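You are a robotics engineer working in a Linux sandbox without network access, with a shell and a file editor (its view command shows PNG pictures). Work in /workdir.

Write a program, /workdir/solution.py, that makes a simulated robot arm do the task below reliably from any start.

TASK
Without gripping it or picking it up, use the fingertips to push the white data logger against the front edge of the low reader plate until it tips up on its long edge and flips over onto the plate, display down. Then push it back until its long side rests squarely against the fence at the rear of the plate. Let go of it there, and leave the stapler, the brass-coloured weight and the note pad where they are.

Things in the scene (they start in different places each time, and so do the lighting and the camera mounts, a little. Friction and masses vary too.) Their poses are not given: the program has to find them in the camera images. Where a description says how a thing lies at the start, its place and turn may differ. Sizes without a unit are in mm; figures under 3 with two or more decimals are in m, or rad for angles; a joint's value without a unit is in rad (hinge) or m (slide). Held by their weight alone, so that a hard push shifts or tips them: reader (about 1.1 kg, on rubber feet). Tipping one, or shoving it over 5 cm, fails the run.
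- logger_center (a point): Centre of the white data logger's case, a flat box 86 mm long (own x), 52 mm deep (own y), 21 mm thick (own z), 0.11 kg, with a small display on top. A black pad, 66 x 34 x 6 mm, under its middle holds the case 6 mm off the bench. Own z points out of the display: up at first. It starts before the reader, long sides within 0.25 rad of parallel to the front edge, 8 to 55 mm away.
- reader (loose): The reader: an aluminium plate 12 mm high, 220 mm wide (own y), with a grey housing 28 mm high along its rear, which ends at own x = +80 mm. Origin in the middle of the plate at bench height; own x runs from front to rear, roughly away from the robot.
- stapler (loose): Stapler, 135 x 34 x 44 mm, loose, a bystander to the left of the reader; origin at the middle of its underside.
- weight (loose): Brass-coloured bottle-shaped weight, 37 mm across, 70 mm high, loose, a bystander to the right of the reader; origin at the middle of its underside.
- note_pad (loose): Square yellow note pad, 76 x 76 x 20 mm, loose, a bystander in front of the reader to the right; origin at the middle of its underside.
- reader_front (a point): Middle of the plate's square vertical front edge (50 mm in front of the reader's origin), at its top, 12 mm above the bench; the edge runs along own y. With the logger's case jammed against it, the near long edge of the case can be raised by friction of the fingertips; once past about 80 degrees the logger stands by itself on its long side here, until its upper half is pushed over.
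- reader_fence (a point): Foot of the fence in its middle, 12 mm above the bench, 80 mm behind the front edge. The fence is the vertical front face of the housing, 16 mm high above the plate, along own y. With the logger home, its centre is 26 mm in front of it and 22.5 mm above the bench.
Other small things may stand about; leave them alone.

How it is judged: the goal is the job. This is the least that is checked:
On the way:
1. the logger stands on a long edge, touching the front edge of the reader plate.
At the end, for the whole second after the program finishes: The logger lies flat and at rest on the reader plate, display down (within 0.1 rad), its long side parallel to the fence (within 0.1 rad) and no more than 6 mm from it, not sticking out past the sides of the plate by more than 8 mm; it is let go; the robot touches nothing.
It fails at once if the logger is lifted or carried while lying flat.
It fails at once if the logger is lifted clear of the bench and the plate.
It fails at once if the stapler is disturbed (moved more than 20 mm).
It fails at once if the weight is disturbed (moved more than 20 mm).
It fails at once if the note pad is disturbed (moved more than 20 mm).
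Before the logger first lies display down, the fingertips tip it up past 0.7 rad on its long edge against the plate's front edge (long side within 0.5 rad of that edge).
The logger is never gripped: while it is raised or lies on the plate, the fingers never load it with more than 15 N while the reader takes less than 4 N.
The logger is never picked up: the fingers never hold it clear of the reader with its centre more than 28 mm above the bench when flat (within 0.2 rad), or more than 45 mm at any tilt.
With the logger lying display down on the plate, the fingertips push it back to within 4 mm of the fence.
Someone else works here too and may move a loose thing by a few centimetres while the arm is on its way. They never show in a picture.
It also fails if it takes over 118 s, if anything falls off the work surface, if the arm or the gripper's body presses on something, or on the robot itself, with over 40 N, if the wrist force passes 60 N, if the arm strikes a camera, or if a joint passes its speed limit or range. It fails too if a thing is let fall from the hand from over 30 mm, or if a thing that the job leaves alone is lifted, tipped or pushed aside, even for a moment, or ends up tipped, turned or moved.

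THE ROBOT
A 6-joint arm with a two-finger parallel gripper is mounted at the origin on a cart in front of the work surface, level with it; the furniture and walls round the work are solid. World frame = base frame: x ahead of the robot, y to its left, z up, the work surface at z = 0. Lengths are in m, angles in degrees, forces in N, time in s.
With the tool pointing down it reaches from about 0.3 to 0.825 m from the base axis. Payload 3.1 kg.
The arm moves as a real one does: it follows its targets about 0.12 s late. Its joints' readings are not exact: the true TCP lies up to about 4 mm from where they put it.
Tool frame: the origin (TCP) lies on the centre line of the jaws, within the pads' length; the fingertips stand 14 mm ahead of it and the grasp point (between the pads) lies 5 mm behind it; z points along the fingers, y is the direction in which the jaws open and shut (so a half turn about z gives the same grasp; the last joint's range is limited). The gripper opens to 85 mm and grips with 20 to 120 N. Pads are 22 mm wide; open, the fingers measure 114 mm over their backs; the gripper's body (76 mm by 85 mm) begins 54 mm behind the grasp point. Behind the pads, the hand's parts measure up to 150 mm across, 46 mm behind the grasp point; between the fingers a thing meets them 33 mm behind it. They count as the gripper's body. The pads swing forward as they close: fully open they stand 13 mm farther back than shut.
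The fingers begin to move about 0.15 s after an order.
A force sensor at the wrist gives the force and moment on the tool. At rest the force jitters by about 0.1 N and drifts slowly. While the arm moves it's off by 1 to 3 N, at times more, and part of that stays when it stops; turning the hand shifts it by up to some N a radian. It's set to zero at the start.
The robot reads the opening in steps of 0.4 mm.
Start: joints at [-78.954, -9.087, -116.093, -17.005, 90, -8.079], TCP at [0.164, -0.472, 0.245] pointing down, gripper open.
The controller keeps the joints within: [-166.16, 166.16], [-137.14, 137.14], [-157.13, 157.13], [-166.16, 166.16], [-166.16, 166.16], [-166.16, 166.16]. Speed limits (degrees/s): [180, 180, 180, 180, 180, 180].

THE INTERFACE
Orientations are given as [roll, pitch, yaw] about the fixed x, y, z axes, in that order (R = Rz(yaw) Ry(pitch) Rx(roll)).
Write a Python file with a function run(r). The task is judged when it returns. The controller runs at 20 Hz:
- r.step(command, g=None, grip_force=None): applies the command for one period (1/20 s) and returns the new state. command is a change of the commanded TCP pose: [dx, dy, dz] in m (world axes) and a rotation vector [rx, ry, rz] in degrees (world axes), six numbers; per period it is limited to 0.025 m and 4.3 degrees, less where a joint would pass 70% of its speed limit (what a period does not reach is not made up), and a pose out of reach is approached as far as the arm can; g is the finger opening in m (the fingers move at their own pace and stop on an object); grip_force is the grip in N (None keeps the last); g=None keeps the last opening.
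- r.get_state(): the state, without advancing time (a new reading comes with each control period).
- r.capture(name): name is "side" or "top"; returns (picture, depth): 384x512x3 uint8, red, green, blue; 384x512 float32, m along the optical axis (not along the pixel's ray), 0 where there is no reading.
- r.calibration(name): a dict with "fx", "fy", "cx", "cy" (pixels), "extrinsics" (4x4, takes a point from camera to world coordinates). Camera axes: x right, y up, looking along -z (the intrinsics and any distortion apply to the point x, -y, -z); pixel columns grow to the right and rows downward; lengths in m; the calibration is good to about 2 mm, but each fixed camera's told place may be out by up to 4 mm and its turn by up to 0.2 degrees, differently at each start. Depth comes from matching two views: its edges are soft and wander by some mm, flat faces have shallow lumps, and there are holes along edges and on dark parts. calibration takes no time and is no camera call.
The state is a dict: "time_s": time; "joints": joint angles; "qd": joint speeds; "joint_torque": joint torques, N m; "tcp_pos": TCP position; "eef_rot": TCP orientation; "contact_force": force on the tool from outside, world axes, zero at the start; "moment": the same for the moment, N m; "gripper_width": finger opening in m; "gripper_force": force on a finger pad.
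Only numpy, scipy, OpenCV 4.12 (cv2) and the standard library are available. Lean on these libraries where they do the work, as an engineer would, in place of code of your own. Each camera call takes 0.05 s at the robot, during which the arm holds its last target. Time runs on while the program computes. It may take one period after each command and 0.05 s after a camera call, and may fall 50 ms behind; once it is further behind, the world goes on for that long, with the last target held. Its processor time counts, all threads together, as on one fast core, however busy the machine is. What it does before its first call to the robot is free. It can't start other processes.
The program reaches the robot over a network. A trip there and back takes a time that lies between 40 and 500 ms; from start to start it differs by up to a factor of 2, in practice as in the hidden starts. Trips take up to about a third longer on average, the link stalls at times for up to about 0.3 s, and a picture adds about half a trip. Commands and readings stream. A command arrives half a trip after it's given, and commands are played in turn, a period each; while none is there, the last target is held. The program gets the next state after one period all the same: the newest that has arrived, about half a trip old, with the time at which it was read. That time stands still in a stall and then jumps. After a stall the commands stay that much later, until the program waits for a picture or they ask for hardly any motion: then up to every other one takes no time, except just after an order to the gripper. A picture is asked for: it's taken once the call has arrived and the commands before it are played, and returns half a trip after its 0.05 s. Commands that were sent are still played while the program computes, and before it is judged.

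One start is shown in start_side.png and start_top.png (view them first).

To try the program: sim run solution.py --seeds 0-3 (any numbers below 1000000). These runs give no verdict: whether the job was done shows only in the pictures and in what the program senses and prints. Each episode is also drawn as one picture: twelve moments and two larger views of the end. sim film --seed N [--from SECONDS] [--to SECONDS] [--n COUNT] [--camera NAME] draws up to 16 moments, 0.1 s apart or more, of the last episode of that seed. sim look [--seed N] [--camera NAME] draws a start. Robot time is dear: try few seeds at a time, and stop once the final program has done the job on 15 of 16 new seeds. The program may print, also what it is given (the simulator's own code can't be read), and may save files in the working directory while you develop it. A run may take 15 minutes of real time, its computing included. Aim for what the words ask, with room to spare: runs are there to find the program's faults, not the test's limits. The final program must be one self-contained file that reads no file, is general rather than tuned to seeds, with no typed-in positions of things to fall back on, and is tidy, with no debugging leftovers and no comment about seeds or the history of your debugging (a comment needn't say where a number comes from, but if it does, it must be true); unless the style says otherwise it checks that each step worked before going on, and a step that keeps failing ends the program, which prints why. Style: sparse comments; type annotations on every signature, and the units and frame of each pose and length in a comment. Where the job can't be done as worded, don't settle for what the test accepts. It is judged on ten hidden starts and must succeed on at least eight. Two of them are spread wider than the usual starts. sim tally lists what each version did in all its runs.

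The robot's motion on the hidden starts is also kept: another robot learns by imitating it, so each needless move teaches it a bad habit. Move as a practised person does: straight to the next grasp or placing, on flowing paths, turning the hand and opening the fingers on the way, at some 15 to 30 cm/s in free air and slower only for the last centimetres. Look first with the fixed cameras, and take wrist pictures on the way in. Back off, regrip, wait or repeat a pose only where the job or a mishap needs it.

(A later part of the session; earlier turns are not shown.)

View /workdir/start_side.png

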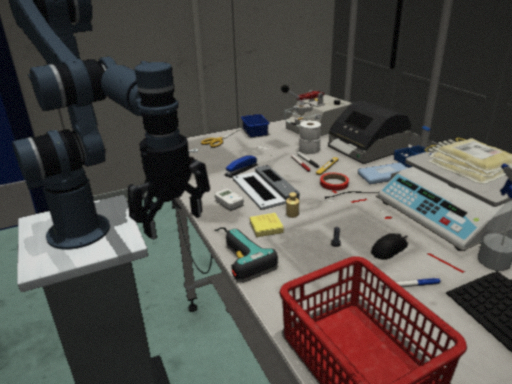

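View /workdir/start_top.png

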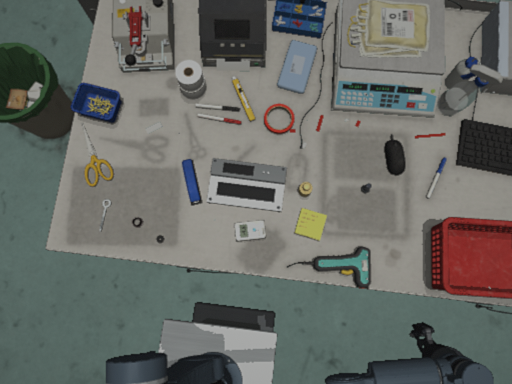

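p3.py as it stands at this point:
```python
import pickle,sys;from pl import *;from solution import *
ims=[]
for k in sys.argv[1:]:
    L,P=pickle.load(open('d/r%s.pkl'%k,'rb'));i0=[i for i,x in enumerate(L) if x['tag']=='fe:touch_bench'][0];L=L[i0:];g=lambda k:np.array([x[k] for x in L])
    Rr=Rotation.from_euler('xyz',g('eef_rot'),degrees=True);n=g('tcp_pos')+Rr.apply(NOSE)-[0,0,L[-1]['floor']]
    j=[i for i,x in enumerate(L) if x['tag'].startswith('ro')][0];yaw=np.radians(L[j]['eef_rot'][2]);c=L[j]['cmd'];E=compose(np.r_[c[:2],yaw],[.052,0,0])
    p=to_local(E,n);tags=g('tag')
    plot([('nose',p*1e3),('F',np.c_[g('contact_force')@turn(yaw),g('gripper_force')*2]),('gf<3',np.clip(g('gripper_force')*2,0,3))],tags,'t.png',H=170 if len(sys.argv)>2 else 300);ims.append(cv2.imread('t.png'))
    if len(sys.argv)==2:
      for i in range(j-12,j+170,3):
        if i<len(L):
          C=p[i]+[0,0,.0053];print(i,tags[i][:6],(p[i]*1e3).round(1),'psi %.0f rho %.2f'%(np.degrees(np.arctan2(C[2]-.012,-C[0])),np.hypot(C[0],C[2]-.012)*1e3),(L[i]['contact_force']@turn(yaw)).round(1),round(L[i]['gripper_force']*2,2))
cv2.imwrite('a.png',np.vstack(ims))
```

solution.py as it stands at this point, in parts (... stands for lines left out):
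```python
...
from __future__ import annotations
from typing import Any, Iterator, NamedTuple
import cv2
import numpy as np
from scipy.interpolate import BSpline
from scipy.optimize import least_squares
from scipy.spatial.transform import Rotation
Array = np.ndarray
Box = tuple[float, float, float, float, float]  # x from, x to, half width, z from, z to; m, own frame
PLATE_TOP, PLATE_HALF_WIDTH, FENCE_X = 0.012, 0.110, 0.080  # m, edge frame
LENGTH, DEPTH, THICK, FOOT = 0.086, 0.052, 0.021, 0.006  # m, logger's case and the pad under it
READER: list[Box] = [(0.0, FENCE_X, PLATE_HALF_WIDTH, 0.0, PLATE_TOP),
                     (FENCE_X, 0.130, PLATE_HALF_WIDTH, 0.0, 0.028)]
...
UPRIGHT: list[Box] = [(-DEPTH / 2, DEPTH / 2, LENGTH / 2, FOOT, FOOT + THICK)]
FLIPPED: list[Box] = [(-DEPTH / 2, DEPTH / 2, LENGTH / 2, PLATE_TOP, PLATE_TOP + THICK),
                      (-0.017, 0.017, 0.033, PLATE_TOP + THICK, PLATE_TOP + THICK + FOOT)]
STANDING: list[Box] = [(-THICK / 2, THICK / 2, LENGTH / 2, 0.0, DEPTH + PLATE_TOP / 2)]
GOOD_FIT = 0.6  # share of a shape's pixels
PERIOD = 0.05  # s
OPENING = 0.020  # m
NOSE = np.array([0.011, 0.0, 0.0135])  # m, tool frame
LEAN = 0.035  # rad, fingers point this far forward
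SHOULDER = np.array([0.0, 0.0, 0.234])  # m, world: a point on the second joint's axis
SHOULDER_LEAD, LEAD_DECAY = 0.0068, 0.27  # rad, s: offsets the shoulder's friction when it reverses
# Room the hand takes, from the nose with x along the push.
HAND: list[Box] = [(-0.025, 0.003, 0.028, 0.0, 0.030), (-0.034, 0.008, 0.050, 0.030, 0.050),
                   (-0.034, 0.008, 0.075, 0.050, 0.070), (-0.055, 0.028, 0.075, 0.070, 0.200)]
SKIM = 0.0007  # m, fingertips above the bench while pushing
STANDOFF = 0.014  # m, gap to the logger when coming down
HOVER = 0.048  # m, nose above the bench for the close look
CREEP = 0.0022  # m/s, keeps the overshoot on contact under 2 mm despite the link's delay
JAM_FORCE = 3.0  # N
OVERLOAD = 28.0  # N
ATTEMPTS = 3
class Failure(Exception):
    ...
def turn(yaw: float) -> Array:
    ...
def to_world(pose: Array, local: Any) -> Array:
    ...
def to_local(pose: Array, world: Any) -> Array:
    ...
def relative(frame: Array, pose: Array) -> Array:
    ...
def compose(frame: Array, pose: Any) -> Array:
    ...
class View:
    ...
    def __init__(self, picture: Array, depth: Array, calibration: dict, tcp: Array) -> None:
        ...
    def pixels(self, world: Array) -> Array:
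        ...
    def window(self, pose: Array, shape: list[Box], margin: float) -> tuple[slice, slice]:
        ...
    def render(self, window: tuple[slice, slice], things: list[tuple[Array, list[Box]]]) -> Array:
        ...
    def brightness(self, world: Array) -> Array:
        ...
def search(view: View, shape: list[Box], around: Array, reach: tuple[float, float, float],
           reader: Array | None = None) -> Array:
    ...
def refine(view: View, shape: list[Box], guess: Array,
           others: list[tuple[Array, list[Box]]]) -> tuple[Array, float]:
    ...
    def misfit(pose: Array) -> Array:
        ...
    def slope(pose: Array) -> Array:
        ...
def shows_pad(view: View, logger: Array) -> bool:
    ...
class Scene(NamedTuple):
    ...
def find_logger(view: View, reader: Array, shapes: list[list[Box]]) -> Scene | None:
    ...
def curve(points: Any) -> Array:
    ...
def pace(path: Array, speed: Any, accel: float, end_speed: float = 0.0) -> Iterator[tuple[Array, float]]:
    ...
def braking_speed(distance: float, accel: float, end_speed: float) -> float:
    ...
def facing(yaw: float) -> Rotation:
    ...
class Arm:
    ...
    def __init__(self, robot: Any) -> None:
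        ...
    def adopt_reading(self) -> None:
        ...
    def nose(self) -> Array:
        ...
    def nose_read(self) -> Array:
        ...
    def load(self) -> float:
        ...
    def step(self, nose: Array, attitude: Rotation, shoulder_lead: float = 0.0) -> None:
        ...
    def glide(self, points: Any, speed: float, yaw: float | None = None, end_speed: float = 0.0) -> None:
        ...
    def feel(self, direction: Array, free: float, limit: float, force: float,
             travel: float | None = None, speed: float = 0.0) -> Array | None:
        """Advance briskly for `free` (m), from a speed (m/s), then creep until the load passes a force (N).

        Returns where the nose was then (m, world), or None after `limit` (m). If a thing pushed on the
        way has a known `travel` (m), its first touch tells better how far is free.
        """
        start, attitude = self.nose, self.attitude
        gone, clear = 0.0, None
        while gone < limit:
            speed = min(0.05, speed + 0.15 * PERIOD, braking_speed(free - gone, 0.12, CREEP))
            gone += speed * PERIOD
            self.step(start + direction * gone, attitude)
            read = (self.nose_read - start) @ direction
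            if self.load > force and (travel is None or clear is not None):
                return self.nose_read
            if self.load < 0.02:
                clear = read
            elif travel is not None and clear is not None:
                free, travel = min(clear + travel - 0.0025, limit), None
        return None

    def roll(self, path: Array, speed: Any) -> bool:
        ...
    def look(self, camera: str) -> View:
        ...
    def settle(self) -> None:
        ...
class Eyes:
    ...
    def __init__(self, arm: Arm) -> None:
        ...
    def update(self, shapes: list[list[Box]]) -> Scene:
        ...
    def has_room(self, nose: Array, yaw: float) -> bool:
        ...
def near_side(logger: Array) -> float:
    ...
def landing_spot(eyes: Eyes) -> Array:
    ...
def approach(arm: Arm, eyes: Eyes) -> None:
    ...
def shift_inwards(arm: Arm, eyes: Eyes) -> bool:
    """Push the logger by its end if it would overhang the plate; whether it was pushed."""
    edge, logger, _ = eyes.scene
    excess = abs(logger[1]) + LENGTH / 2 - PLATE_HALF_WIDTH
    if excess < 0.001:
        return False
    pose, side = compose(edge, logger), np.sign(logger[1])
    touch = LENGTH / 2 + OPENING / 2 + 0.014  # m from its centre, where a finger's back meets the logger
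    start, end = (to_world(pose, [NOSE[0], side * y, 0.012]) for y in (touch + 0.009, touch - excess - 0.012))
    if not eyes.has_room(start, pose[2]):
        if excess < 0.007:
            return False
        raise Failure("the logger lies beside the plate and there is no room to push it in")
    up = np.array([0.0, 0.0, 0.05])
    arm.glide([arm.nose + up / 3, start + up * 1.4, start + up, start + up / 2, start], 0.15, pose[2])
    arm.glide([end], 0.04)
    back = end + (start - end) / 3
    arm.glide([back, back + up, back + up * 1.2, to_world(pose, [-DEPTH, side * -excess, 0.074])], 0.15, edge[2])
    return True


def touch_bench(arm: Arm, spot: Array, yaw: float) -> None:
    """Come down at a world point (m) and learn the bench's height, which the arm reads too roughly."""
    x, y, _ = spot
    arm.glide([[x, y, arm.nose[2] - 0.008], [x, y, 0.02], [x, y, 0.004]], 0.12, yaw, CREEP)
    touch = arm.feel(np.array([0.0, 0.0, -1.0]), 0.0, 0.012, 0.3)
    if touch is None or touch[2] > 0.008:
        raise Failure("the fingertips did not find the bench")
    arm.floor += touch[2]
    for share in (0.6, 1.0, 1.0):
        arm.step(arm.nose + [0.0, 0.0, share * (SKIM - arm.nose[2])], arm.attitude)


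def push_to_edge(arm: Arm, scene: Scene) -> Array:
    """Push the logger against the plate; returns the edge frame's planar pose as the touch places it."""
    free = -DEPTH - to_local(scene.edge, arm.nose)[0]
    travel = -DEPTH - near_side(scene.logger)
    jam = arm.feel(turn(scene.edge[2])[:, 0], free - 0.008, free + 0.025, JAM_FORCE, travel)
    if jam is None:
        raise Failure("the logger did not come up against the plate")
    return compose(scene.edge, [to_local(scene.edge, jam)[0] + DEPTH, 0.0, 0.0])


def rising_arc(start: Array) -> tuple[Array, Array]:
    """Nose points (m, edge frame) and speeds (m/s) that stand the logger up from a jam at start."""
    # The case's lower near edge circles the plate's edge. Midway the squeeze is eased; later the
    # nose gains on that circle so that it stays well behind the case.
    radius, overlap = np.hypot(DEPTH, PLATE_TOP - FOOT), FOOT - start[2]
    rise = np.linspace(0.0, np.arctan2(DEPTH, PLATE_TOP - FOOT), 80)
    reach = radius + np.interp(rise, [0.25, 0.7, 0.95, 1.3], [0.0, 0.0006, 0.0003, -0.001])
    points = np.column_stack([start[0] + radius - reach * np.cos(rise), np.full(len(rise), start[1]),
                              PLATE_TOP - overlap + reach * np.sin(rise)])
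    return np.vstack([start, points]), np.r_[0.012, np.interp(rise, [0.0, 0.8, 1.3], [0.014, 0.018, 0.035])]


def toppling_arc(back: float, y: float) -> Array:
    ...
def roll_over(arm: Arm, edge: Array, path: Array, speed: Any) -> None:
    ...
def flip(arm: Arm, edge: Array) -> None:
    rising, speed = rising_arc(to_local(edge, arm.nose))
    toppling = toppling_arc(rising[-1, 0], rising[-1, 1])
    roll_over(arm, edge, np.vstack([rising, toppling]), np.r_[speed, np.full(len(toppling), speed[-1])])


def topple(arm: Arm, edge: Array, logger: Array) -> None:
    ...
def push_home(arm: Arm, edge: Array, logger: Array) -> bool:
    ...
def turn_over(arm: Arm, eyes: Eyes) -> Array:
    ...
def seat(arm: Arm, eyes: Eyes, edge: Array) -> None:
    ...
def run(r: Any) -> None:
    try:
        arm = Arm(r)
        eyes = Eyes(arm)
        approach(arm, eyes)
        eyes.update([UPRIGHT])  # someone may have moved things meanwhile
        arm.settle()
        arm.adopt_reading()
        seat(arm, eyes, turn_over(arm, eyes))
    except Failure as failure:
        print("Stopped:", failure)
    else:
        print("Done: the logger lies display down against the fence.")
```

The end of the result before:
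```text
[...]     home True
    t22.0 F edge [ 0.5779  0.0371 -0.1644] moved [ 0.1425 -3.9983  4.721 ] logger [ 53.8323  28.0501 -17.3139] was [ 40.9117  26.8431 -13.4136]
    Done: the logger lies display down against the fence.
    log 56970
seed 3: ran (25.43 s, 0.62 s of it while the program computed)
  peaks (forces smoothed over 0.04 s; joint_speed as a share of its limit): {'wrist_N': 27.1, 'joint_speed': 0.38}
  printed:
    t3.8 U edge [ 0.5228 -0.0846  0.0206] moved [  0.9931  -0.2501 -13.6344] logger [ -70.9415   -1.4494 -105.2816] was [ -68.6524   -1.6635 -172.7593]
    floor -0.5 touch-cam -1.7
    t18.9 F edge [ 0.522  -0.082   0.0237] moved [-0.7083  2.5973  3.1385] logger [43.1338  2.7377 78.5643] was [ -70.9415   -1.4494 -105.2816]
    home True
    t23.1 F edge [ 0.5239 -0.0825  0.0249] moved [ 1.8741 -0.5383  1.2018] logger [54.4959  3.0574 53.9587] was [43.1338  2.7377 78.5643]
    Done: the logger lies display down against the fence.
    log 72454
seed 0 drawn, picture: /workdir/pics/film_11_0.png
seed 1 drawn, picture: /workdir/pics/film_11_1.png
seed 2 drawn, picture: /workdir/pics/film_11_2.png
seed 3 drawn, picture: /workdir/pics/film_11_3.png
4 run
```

```bash
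cd /workdir; python3 p3.py 70202 72452 56970 72454; python3 - <<'E'
import cv2;a=cv2.imread('/workdir/a.png');import numpy as np
cv2.imwrite('/workdir/a.png',np.vstack([a[k*510+170:k*510+510] for k in range(4)]))
E
```

View /workdir/a.png

View /workdir/pics/film_11_3.png

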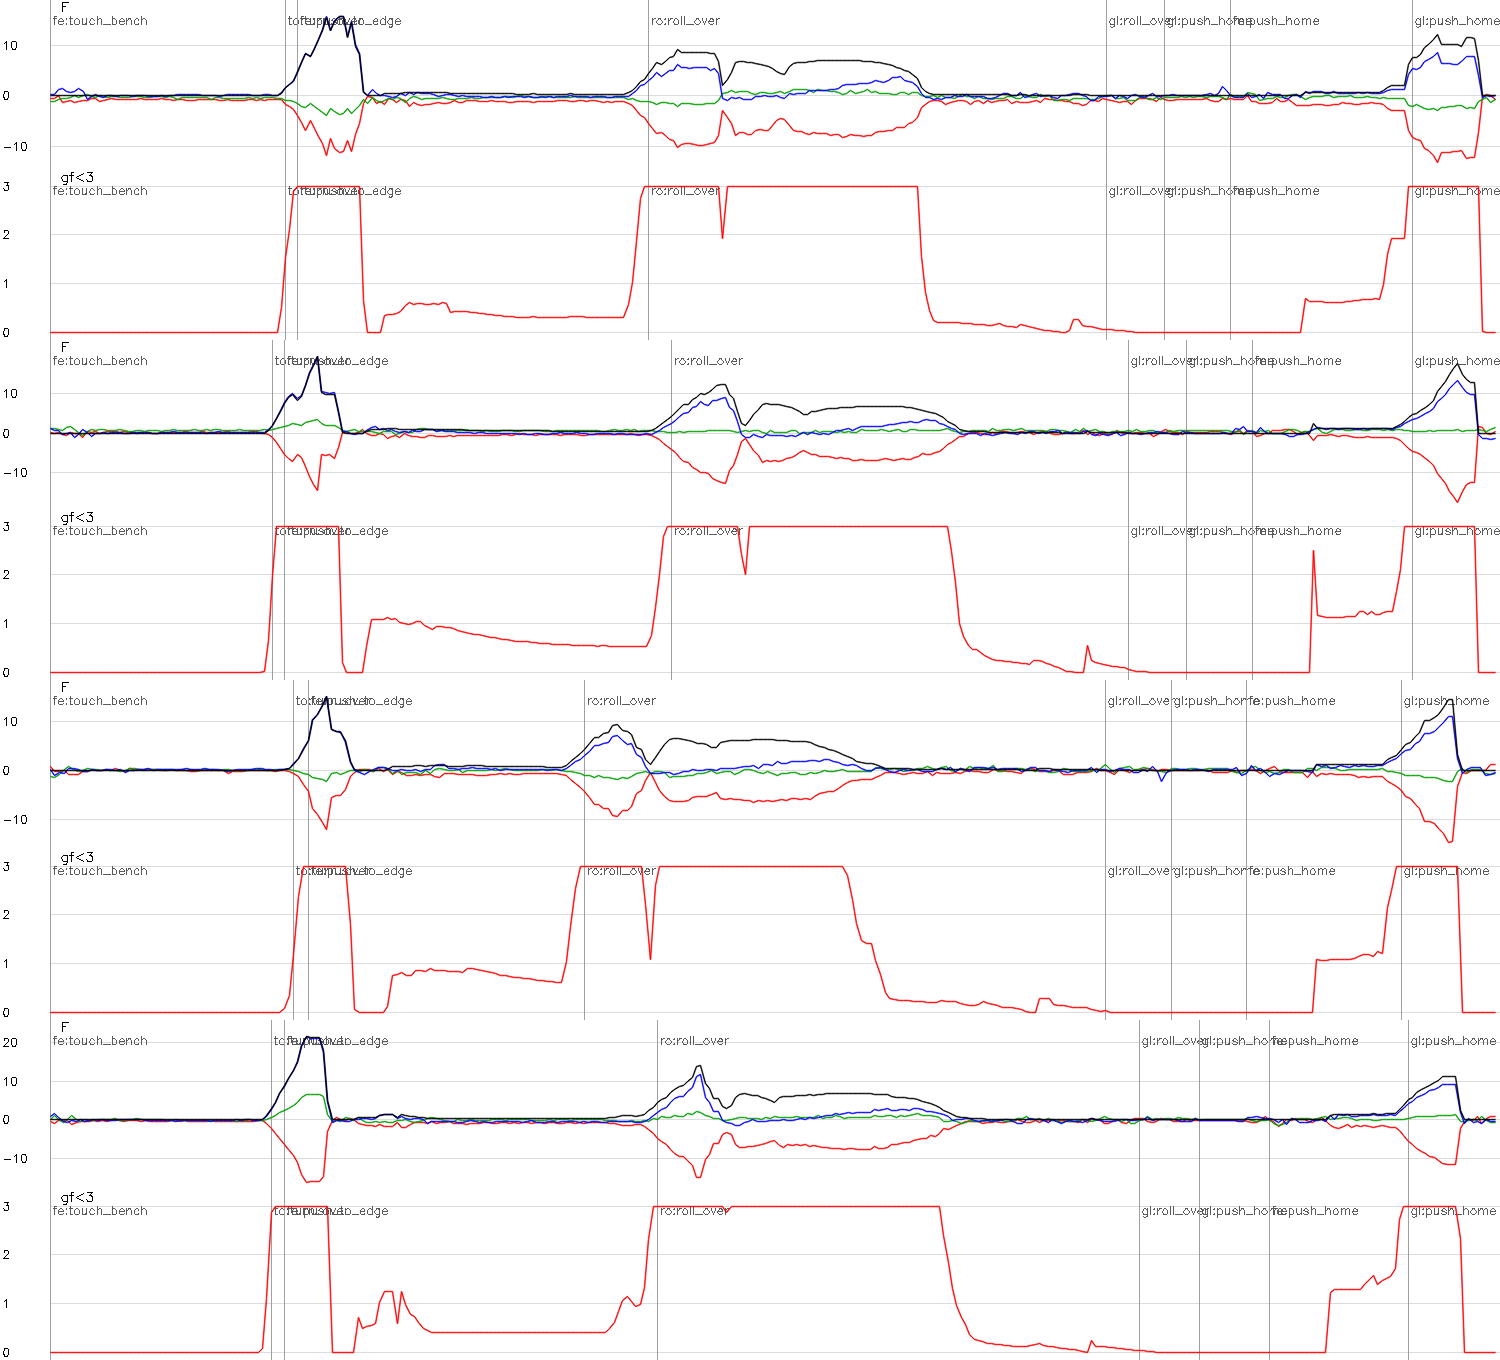

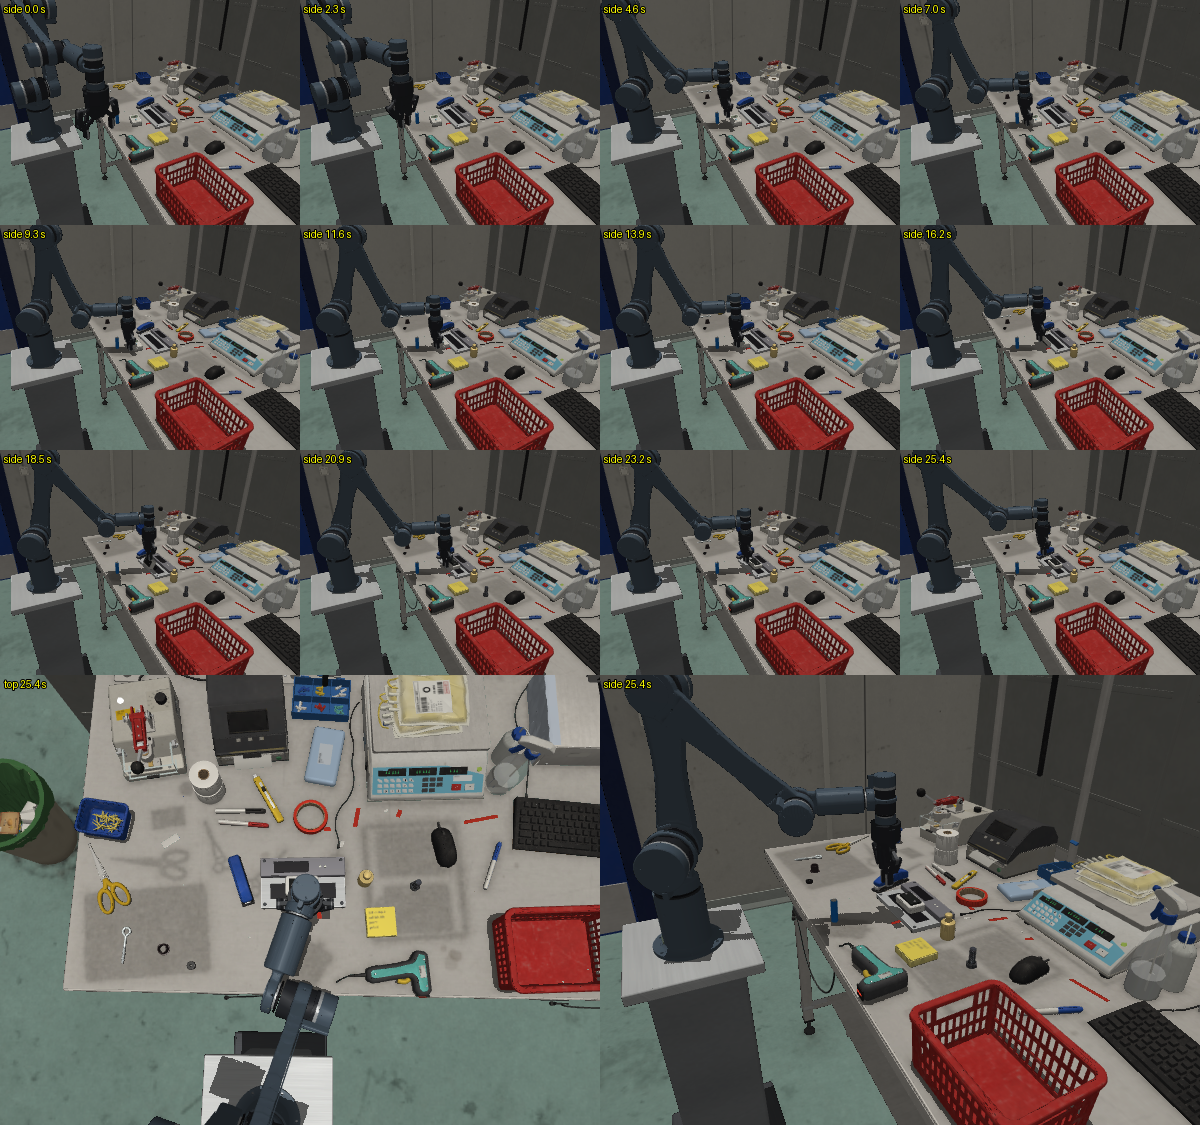

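```bash
cd /workdir; python3 - <<'E'
s=open('solution.py').read()
s=s.replace("""    return np.vstack([start, points]), np.r_[0.012, np.interp(rise, [0.0, 0.8, 1.3], [0.014, 0.018, 0.035])]""",
"""    speed = np.interp(rise, [0.0, 0.8, 1.1, 1.3], [0.014, 0.018, 0.03, 0.014])  # slow as it drops onto its side
    return np.vstack([start, points]), np.r_[speed[0], speed]""")
s=s.replace("np.r_[speed, np.full(len(toppling), speed[-1])]","np.r_[speed, np.linspace(speed[-1], 0.05, len(toppling))]")
s=s.replace("[x, y, 0.004]]","[x, y, 0.003]]").replace("clear + travel - 0.0025","clear + travel - 0.001")
open('solution.py','w').write(s)
w=open('wrap.txt').read()
open('fa.py','w').write(s.replace("excess = abs(logger[1]) + LENGTH / 2 - PLATE_HALF_WIDTH","excess = abs(logger[1]) - 0.028")+w)
open('fb.py','w').write(s+w+'''
_n=[0];_fl=flip
def flip(arm,edge):
    _n[0]+=1
    r,sp=rising_arc(to_local(edge,arm.nose))
    k=30 if _n[0]==1 else 77
    arm.roll(to_world(edge,r[:k]),sp[:k]);x,y,z=to_local(edge,arm.nose)
    arm.glide(to_world(edge,[[x-.03,y,z],[x-.03,y,.09],[-.012,y,.076]]),.05)
''')
E
sim run fa.py --seeds 0; sim run fb.py --seeds 4
```

```text
seed 0: ran (33.35 s, 0.82 s of it while the program computed)
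  peaks (forces smoothed over 0.04 s; joint_speed as a share of its limit): {'wrist_N': 21.44, 'joint_speed': 0.3}
  printed:
    t4.7 U edge [ 0.5362  0.0636 -0.1927] moved [-1.8725  0.8988  7.502 ] logger [-51.7187  40.7932 151.5198] was [-52.4516  38.81    80.5742]
    t9.9 U edge [ 0.5374  0.0637 -0.1984] moved [ 1.1474  0.2855 -5.7236] logger [-46.2474  17.0238 130.4872] was [-51.7187  40.7932 151.5198]
    floor -0.7 touch-cam -1.7
    t25.6 F edge [ 0.5364  0.063  -0.1988] moved [-0.8136 -0.8591 -0.3346] logger [41.3478 15.3827 73.1579] was [-46.2474  17.0238 130.4872]
    home True
    t30.6 F edge [ 0.5355  0.0617 -0.1908] moved [-0.624  -1.3849  7.9983] logger [54.4793 13.8936 10.8173] was [41.3478 15.3827 73.1579]
    Done: the logger lies display down against the fence.
    log 70202
seed 0 drawn, picture: /workdir/pics/film_12_0.png
1 run
seed 4: stopped at 30.02 s: the force at the wrist passed 60 N (30.02 s, 0.72 s of it while the program computed)
  peaks (forces smoothed over 0.04 s; joint_speed as a share of its limit): {'wrist_N': 60.32, 'joint_speed': 0.31}
  printed:
    t4.3 U edge [ 0.5682 -0.0009 -0.1732] moved [-0.1202 -0.3353  4.4808] logger [ -55.3575   -2.6323 -167.1642] was [ -56.6886   -5.0245 -131.217 ]
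    floor -0.8 touch-cam 2.5
    t17.3 U edge [ 0.5688  0.0011 -0.177 ] moved [ 0.3209  2.0123 -3.737 ] logger [-31.9197  -2.3725 -67.764 ] was [ -55.3575   -2.6323 -167.1642]
    log 74232
seed 4 drawn, picture: /workdir/pics/film_13_4.png
1 run
```

```bash
cd /workdir; python3 - <<'E'
import pickle;from solution import *
np.set_printoptions(precision=1,suppress=True,linewidth=200)
L,P=pickle.load(open('d/r74232.pkl','rb'));E=np.array([.5682,-.0009,-.1732])
for i,x in enumerate(L):
  if x['time_s']>14 and (i%4==0 or i>len(L)-12):
    n=x['tcp_pos']+Rotation.from_euler('xyz',x['eef_rot'],degrees=True).apply(NOSE)
    print(i,x['tag'],round(x['time_s'],2),to_local(E,x['cmd'])*1e3,to_local(E,n)*1e3,x['contact_force']@turn(E[2]),round(2*x['gripper_force'],2),round(x['floor']*1e3,1))
E
```

```text
232 ro:flip 14.06 [-46.8  -2.6  17.6] [-49.3  -3.4   6.3] [-5.9 -0.8 -0.6] 6.36 -0.8
236 ro:flip 14.28 [-46.1  -2.6  20.6] [-49.1  -3.4   9.4] [-4.1 -1.  -0.7] 4.23 -0.8
240 ro:flip 14.48 [-45.3  -2.6  23.5] [-48.6  -3.4  12.6] [-5.7 -1.5  0.9] 6.21 -0.8
244 ro:flip 14.68 [-44.3  -2.6  26.5] [-48.   -3.4  15.6] [-6.4 -1.   0.6] 6.53 -0.8
248 ro:flip 14.84 [-43.1  -2.6  29.5] [-47.4  -3.3  17.9] [-6.  -1.4  1.2] 6.69 -0.8
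252 ro:flip 14.96 [-41.6  -2.6  32.4] [-46.9  -3.3  19.7] [-6.7 -1.1  1.3] 6.78 -0.8
256 gl:flip 15.28 [-43.7  -2.6  32.8] [-45.   -3.4  24.7] [-6.4 -1.1  2.4] 6.86 -0.8
260 gl:flip 15.47 [-51.4  -2.6  35.2] [-43.6  -3.4  27.8] [-6.8 -0.4  3. ] 6.63 -0.8
264 gl:flip 15.62 [-58.4  -2.6  42.3] [-42.3  -3.4  30.3] [-6.2 -0.7  3.1] 6.19 -0.8
268 gl:flip 15.84 [-61.   -2.6  51.8] [-40.9  -3.4  34.2] [ 0.5 -0.1  0.1] 0.26 -0.8
272 gl:flip 16.06 [-59.3  -2.6  61.6] [-50.3  -3.9  36.9] [-0.3 -0.9 -0.2] 0.0 -0.8
276 gl:flip 16.24 [-53.6  -2.6  69.7] [-57.3  -4.2  42.7] [-0.2 -0.1  0.3] 0.0 -0.8
280 gl:flip 16.48 [-45.2  -2.6  75. ] [-60.8  -4.3  53. ] [-0.1 -0.2  0.7] 0.0 -0.8
284 gl:flip 16.68 [-35.5  -2.6  77.6] [-60.3  -4.3  60.5] [ 1.1 -0.8  0. ] 0.0 -0.8
288 gl:flip 16.84 [-25.6  -2.6  78.2] [-53.9  -4.   67.9] [-0.7  0.2  0.4] 0.0 -0.8
292 gl:flip 17.05 [-15.7  -2.6  77.2] [-43.5  -3.5  76.7] [1.2 0.8 1.1] 0.0 -0.8
296 gl:flip 17.22 [-10.1  -2.6  76.1] [-35.8  -3.2  78.3] [ 0.4 -0.2  0.7] 0.0 -0.8
300 gl:touch_bench 18.48 [-11.7  -2.5  75.7] [-9.5 -3.4 75. ] [ 0.4 -0.   0.1] 0.0 -0.8
304 gl:touch_bench 18.66 [-24.5  -2.   73.1] [-9.5 -3.4 75. ] [ 0.4 -0.1 -0. ] 0.0 -0.8
308 gl:touch_bench 18.89 [-45.4  -1.1  64. ] [-9.5 -3.4 75. ] [ 0.3 -0.1  0.1] 0.0 -0.8
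312 gl:touch_bench 19.07 [-62.2  -0.5  47.2] [-17.3  -3.8  71.8] [ 0.5 -0.1 -0.1] 0.0 -0.8
316 gl:touch_bench 19.25 [-70.9  -0.1  25. ] [-32.   -4.2  68.4] [ 0.2 -0.1 -0.4] 0.0 -0.8
320 gl:touch_bench 19.46 [-72.6  -0.    8.2] [-50.3  -2.8  58.4] [-0.5  0.7 -0.8] 0.0 -0.8
324 fe:touch_bench 19.63 [-72.6  -0.    3. ] [-61.9  -2.   45.8] [ 0.4 -0.8  1.1] 0.0 -0.8
328 fe:touch_bench 19.78 [-72.6  -0.    2.6] [-68.1  -1.7  29.4] [-0.5  0.3 -0.6] 0.0 -0.8
332 fe:touch_bench 20.08 [-72.6  -0.    2.1] [-71.4  -1.4   6.4] [ 0.6 -0.  -0.4] 0.0 -0.8
336 fe:touch_bench 20.28 [-72.6  -0.    1.7] [-72.   -1.1   2.8] [ 0.4 -0.2  0.4] 0.0 -0.8
340 fe:touch_bench 20.48 [-72.6  -0.    1.2] [-72.2  -0.9   1.8] [0.4 0.  0.2] 0.0 -0.8
344 fe:touch_bench 20.68 [-72.6  -0.    0.8] [-72.4  -0.9   1.2] [ 0.3 -0.1  0.2] 0.0 -0.8
348 fe:touch_bench 20.83 [-72.6  -0.    0.4] [-72.4  -0.9   0.8] [ 0.4 -0.1  0.1] 0.0 -0.8
352 fe:touch_bench 21.0 [-72.6  -0.   -0.1] [-72.5  -0.9   0.4] [ 0.3 -0.1  0.1] 0.0 -0.8
356 fe:touch_bench 21.25 [-72.6  -0.   -0.5] [-72.5  -0.9  -0.2] [ 0.2 -0.1  0.3] 0.0 -0.8
360 fe:touch_bench 21.45 [-72.6  -0.   -1. ] [-72.5  -0.9  -0.6] [ 0.4 -0.1  0.2] 0.0 -0.8
364 to:turn_over 21.68 [-72.6  -0.   -1.2] [-72.5  -0.9  -1. ] [-1.7 -0.2  3.1] 2.84 -0.9
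368 fe:push_to_edge 21.88 [-72.3  -0.    0.7] [-72.4  -0.9  -1.1] [-5.2 -0.5  9.1] 8.98 -0.9
372 fe:push_to_edge 22.08 [-67.   -0.1   0.7] [-72.3  -0.9  -1.2] [-10.7  -1.   16. ] 15.66 -0.9
376 fe:push_to_edge 22.26 [-61.   -0.1   0.7] [-72.4  -0.9  -1.2] [-12.   -1.2  18.2] 17.97 -0.9
380 fe:push_to_edge 22.45 [-59.6  -0.1   0.7] [-72.4  -0.9  -1.2] [-10.9  -0.9  20.2] 20.07 -0.9
384 fe:push_to_edge 22.69 [-59.1  -0.1   0.7] [-66.5  -0.7  -1.2] [-8.6 -0.9 13.1] 13.56 -0.9
388 fe:push_to_edge 22.88 [-58.7  -0.1   0.7] [-63.3  -0.5  -1.3] [-17.4  -2.   21.3] 21.14 -0.9
392 fe:push_to_edge 23.06 [-58.2  -0.1   0.7] [-63.3  -0.5  -1.4] [-23.1  -2.3  26.9] 26.87 -0.9
396 fe:push_to_edge 23.29 [-57.8  -0.1   0.7] [-63.3  -0.5  -1.5] [-29.1  -2.9  32.7] 32.63 -0.9
400 fe:push_to_edge 23.45 [-57.4  -0.1   0.7] [-61.8  -0.5  -1.3] [-12.6  -0.7  16. ] 15.91 -0.9
404 fe:push_to_edge 23.69 [-56.9  -0.1   0.7] [-61.7  -0.4  -1.4] [-19.6  -1.7  23.3] 23.35 -0.9
408 fe:push_to_edge 23.85 [-56.5  -0.1   0.7] [-61.6  -0.4  -1.4] [-23.5  -2.3  27.3] 27.21 -0.9
412 fe:push_to_edge 23.98 [-56.   -0.1   0.7] [-61.6  -0.4  -1.4] [-27.   -2.7  30.5] 30.5 -0.9
416 fe:push_to_edge 24.29 [-55.6  -0.1   0.7] [-59.9  -0.3  -1.2] [-10.7  -0.8  14. ] 13.95 -0.9
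420 fe:push_to_edge 24.46 [-55.2  -0.1   0.7] [-59.8  -0.3  -1.3] [-16.4  -1.3  19.5] 19.54 -0.9
424 fe:push_to_edge 24.66 [-54.7  -0.1   0.7] [-59.7  -0.3  -1.4] [-21.6  -1.8  25.1] 25.11 -0.9
428 fe:push_to_edge 24.88 [-54.3  -0.1   0.7] [-58.8  -0.3  -1.3] [-15.2  -1.5  18.2] 18.29 -0.9
432 fe:push_to_edge 25.03 [-53.8  -0.1   0.7] [-58.8  -0.2  -1.4] [-19.6  -1.5  23.1] 23.21 -0.9
436 fe:push_to_edge 25.27 [-53.4  -0.1   0.7] [-58.7  -0.3  -1.4] [-25.6  -2.2  29. ] 29.06 -0.9
440 fe:push_to_edge 25.48 [-53.   -0.1   0.7] [-57.3  -0.2  -1.3] [-12.6  -1.1  15.8] 15.95 -0.9
444 fe:push_to_edge 25.68 [-52.5  -0.1   0.7] [-57.3  -0.2  -1.4] [-17.8  -1.5  21.4] 21.43 -0.9
448 fe:push_to_edge 25.84 [-52.1  -0.1   0.7] [-57.2  -0.2  -1.4] [-22.4  -1.9  25.7] 25.83 -0.9
452 fe:push_to_edge 26.05 [-51.6  -0.1   0.7] [-57.2  -0.2  -1.5] [-27.9  -2.4  31.3] 31.2 -0.9
456 fe:push_to_edge 26.25 [-51.2  -0.1   0.7] [-56.   -0.1  -1.4] [-16.8  -1.1  19.9] 20.35 -0.9
460 fe:push_to_edge 26.48 [-50.8  -0.1   0.7] [-55.7  -0.1  -1.4] [-20.6  -1.3  23.9] 24.27 -0.9
464 fe:push_to_edge 26.68 [-50.3  -0.1   0.7] [-55.7  -0.1  -1.5] [-25.3  -2.   28.5] 28.98 -0.9
468 fe:push_to_edge 26.89 [-49.9  -0.1   0.7] [-54.9  -0.   -1.3] [-13.5  -0.4  16.8] 18.65 -0.9
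472 fe:push_to_edge 27.08 [-49.4  -0.1   0.7] [-54.2   0.   -1.4] [-17.7  -1.3  20.6] 21.23 -0.9
476 fe:push_to_edge 27.26 [-49.   -0.1   0.7] [-54.1   0.   -1.4] [-22.5  -1.6  25.9] 26.2 -0.9
480 fe:push_to_edge 27.49 [-48.6  -0.1   0.7] [-54.1   0.   -1.5] [-28.6  -2.3  31.7] 32.1 -0.9
484 fe:push_to_edge 27.69 [-48.1  -0.1   0.7] [-52.8   0.1  -1.4] [-15.8  -0.9  18.8] 19.01 -0.9
488 fe:push_to_edge 27.84 [-47.7  -0.1   0.7] [-52.7   0.1  -1.4] [-20.1  -1.6  24. ] 24.19 -0.9
492 fe:push_to_edge 28.05 [-47.2  -0.1   0.7] [-52.7   0.2  -1.4] [-26.1  -2.   29. ] 29.36 -0.9
496 fe:push_to_edge 28.23 [-46.8  -0.1   0.7] [-52.7   0.1  -1.5] [-30.9  -2.6  33.7] 33.99 -0.9
500 fe:push_to_edge 28.43 [-46.4  -0.1   0.7] [-51.2   0.2  -1.4] [-15.9  -0.6  19.9] 20.14 -0.9
504 fe:push_to_edge 28.63 [-45.9  -0.1   0.7] [-51.1   0.2  -1.4] [-21.9  -1.5  25.4] 25.6 -0.9
508 fe:push_to_edge 28.87 [-45.5  -0.1   0.7] [-51.1   0.2  -1.5] [-28.   -2.3  31.2] 31.36 -0.9
512 fe:push_to_edge 29.08 [-45.   -0.1   0.7] [-49.8   0.3  -1.3] [-11.2  -0.3  14.7] 17.4 -0.9
516 fe:push_to_edge 29.28 [-44.6  -0.1   0.7] [-49.7   0.3  -1.4] [-22.   -1.7  24.4] 27.97 -0.9
517 fe:push_to_edge 29.33 [-44.5  -0.2   0.7] [-49.7   0.3  -1.4] [-22.8  -2.   25.5] 28.88 -0.9
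518 fe:push_to_edge 29.38 [-44.4  -0.2   0.7] [-49.7   0.3  -1.5] [-24.3  -2.   27.3] 30.46 -0.9
519 fe:push_to_edge 29.43 [-44.3  -0.2   0.7] [-49.7   0.3  -1.5] [-25.6  -1.8  28.5] 31.8 -0.9
520 fe:push_to_edge 29.48 [-44.2  -0.2   0.7] [-49.7   0.3  -1.5] [-27.   -2.   29.8] 33.06 -0.9
521 fe:push_to_edge 29.52 [-44.1  -0.2   0.7] [-49.6   0.3  -1.5] [-28.3  -2.4  30.9] 34.09 -0.9
522 fe:push_to_edge 29.57 [-43.9  -0.2   0.7] [-49.7   0.3  -1.5] [-29.5  -2.5  31.9] 35.1 -0.9
523 fe:push_to_edge 29.62 [-43.8  -0.2   0.7] [-49.6   0.3  -1.5] [-30.9  -2.5  33.4] 36.42 -0.9
524 fe:push_to_edge 29.67 [-43.7  -0.2   0.7] [-49.6   0.3  -1.5] [-32.2  -2.8  34.8] 37.75 -0.9
525 fe:push_to_edge 29.72 [-43.6  -0.2   0.7] [-49.6   0.3  -1.5] [-33.6  -3.   36. ] 38.99 -0.9
526 fe:push_to_edge 29.77 [-43.5  -0.2   0.7] [-49.6   0.3  -1.5] [-35.   -3.2  37.4] 40.26 -0.9
527 fe:push_to_edge 29.82 [-43.4  -0.2   0.7] [-49.6   0.3  -1.6] [-36.4  -3.3  38.8] 41.55 -0.9
```

```bash
cd /workdir; cat > zc.py <<'E'
import pickle,sys;from solution import *
np.set_printoptions(precision=1,suppress=True,linewidth=250)
for k in sys.argv[1:]:
  L,P=pickle.load(open('d/r%s.pkl'%k,'rb'))
  I=[i for i,x in enumerate(L) if x['tag']=='fe:push_to_edge'];i0=I[0];i1=next(i for i in I if i+1 not in I)
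  z=np.array([(x['tcp_pos']+Rotation.from_euler('xyz',x['eef_rot'],degrees=True).apply(NOSE))[2]-L[i0]['floor'] for x in L[i0:i1+24]])
  print(k,z[::2]*1e3);print('   load',np.array([2*x['gripper_force'] for x in L[i0:i1+24]])[::2])
E
python3 zc.py 70202 72452 56970 72454
python3 - <<'E'
s=open('solution.py').read()
i=s.index("    def feel(");j=s.index("    def roll(")
s=s[:i]+'''    def feel(self, direction: Array, free: float, limit: float, force: float, speed: float = 0.0,
             sink: float = 0.0, travel: float | None = None) -> Array | None:
        """Advance briskly for `free` (m), from a speed (m/s), then creep until the load passes a force (N).

        Returns where the nose was then (m, world), or None after `limit` (m) or if it never came clear.
        The nose comes down by `sink` (m) on the way. If a thing to be pushed has a known `travel` (m),
        its first touch tells better how far is free.
        """
        start, attitude, ramp = self.nose, self.attitude, max(free, 0.004)
        gone, elapsed, clear = 0.0, 0.0, None
        while gone < limit:
            speed = min(0.05, speed + 0.15 * PERIOD, braking_speed(free - gone, 0.12, CREEP))
            gone, elapsed = gone + speed * PERIOD, elapsed + PERIOD
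            self.step(start + direction * gone - [0.0, 0.0, sink * min(gone / ramp, 1.0)], attitude)
            if self.load < min(force, 1.5) and (clear is None or self.load < 0.02):
                clear = (self.nose_read - start) @ direction
            elif clear is None:  # the first readings may still show the previous contact
                if elapsed > 1.3 or self.load > 1.5 * OVERLOAD:
                    return None
            elif self.load > force:
                return self.nose_read
            elif travel is not None:
                free, travel = min(clear + travel - 0.001, limit), None
        return None

'''+s[j:]
s=s.replace('''    if touch is None or touch[2] > 0.008:
        raise Failure("the fingertips did not find the bench")
    arm.floor += touch[2]
    for share in (0.6, 1.0, 1.0):
        arm.step(arm.nose + [0.0, 0.0, share * (SKIM - arm.nose[2])], arm.attitude)
''','''    if touch is None or touch[2] > 0.008:
        raise Failure("the fingertips did not find the bench")
    arm.floor += touch[2]
    # Fingertips that move forward while on the bench dig in, so they come well clear first.
    for height in (0.0003, 0.0016, 0.0025, 0.003, 0.0032, 0.0032):
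        arm.step(np.array([x, y, height]), arm.attitude)
''')
s=s.replace("free - 0.008, free + 0.025, JAM_FORCE, travel)","free - 0.008, free + 0.025, JAM_FORCE,\n                   sink=arm.nose[2] - SKIM, travel=travel)")
s=s.replace("SKIM = 0.0007  # m, fingertips above the bench while pushing","SKIM = 0.001  # m, fingertips above the bench as the logger meets the plate")
s=s.replace('''        print("Stopped:", failure)
''','''        arm.glide([arm.nose + [0.0, 0.0, max(0.10 - arm.nose[2], 0.0)]], 0.1)
        print("Stopped:", failure)
''').replace('''    try:
        arm = Arm(r)
''','''    arm = Arm(r)
    try:
''')
open('solution.py','w').write(s)
t=open('fb.py').read();open('fb.py','w').write(s+t[t.index("\nimport pickle as _pk"):])
E
sim run fb.py --seeds 4
```

```text
70202 [-0.2 -0.2 -0.1 -0.2 -0.3 -0.2 -0.2 -0.2  0.9  1.4  1.3  1.   0.9  0.8  0.6  0.6  0.6  0.5  0.5  0.5  0.5  0.5  0.5  0.5  0.5  0.5  0.5  0.5  0.5  0.5  0.5  0.5  0.5  0.5  0.5  0.5  0.5  0.4  0.4  0.3  0.2  0.1  0.   0.   0.  -0.  -0.1 -0.1 -0.2
  1.4  3.1]
   load [ 7.   8.9  6.3 10.8 18.1 14.2 10.1  7.1  0.   0.   1.   0.4  0.4  0.4  0.6  0.6  0.6  0.6  0.6  0.5  0.5  0.4  0.4  0.4  0.4  0.4  0.4  0.4  0.4  0.3  0.3  0.3  0.3  0.3  0.3  0.3  0.3  0.8  2.1  3.   4.7  6.7  7.2  6.4  6.9  7.5  6.9  7.4  5.4
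  3.7  6.4]
72452 [-0.1 -0.2 -0.2 -0.2 -0.3 -0.1 -0.2  0.1  1.2  1.2  0.9  0.6  0.5  0.4  0.4  0.4  0.3  0.3  0.3  0.3  0.3  0.3  0.3  0.3  0.3  0.3  0.3  0.3  0.3  0.3  0.3  0.3  0.4  0.4  0.3  0.3  0.4  0.3  0.4  0.3  0.4  0.4  0.3  0.4  0.4  0.3  0.3  0.2  0.2
  0.2  0.2  0.1 -0.1 -0.2 -0.3 -0.3  0.2  1.7  3.4]
   load [ 7.6  9.8  9.3 15.  19.2  9.9  9.8  0.2  0.   0.   0.5  1.1  1.1  1.1  1.   1.   1.   1.   0.9  0.9  0.9  0.9  0.8  0.8  0.7  0.7  0.7  0.7  0.6  0.6  0.6  0.6  0.6  0.6  0.6  0.6  0.5  0.5  0.5  0.5  0.5  0.5  0.5  0.5  0.5  1.3  2.8  4.3  6.2
  7.4  9.1  9.9 11.1 12.3  9.8  5.4  2.   4.6  7.2]
56970 [-0.1 -0.2 -0.3 -0.2 -0.1  0.1  0.9  1.5  1.3  0.9  0.7  0.7  0.5  0.5  0.4  0.4  0.4  0.4  0.4  0.4  0.4  0.4  0.4  0.4  0.4  0.4  0.4  0.4  0.4  0.3  0.3  0.2  0.1  0.1  0.  -0.2 -0.1  1.5  3.3  5.1  6.4]
   load [ 6.1 11.4 15.1  7.9  6.1  0.1  0.   0.   0.   0.8  0.8  0.7  0.8  0.9  0.9  0.8  0.8  0.9  0.9  0.8  0.8  0.7  0.7  0.7  0.7  0.6  0.6  0.6  1.8  3.4  5.4  6.7  7.7  9.2  7.9  4.7  2.2  2.6  5.2  6.5  6.3]
72454 [-0.2 -0.2 -0.3 -0.3 -0.3 -0.1  0.9  1.4  1.3  0.9  0.8  0.6  0.6  0.6  0.5  0.5  0.5  0.5  0.5  0.5  0.5  0.5  0.5  0.5  0.5  0.5  0.5  0.5  0.5  0.5  0.5  0.5  0.5  0.5  0.5  0.5  0.5  0.5  0.5  0.4  0.4  0.5  0.4  0.3  0.3  0.2  0.2  0.2  0.1
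 -0.1 -0.   0.3  2.4  4.6  5.9]
   load [ 8.9 12.9 19.2 21.4 21.2  4.9  0.   0.   0.   0.5  0.5  1.   1.2  0.6  1.   0.7  0.5  0.4  0.4  0.4  0.4  0.4  0.4  0.4  0.4  0.4  0.4  0.4  0.4  0.4  0.4  0.4  0.4  0.4  0.4  0.4  0.4  0.4  0.6  1.   1.   1.   2.3  4.4  5.8  8.   8.9 11.1 14.
  8.   5.4  2.9  5.8  6.7  6.4]
seed 4: ran (44.39 s, 1.05 s of it while the program computed)
  peaks (forces smoothed over 0.04 s; joint_speed as a share of its limit): {'wrist_N': 27.55, 'joint_speed': 0.31}
  printed:
    t4.3 U edge [ 0.5682 -0.0009 -0.1732] moved [-0.1202 -0.3353  4.4808] logger [ -55.3575   -2.6323 -167.1642] was [ -56.6886   -5.0245 -131.217 ]
    floor -0.8 touch-cam 2.5
    t16.8 U edge [ 0.5683 -0.0006 -0.1739] moved [ 0.0571  0.2929 -0.6561] logger [-30.3919   0.5611 -54.986 ] was [ -55.3575   -2.6323 -167.1642]
    floor -0.9 touch-cam 2.5
    t33.4 S edge [ 0.5686 -0.0025 -0.1786] moved [ 0.6641 -1.8085 -4.7251] logger [ 3.1156  2.1531 78.3998] was [-30.3919   0.5611 -54.986 ]
    t37.5 F edge [ 0.5693 -0.0003 -0.1756] moved [0.2812 2.2689 3.0007] logger [41.4102 -2.6579 -1.4737] was [ 3.1156  2.1531 78.3998]
    home True
    t42.1 F edge [ 0.5671 -0.0025 -0.1713] moved [-1.7647 -2.5729  4.268 ] logger [ 55.202   -1.3209 -32.8017] was [41.4102 -2.6579 -1.4737]
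    Done: the logger lies display down against the fence.
    log 74232
seed 4 drawn, picture: /workdir/pics/film_14_4.png
1 run
```

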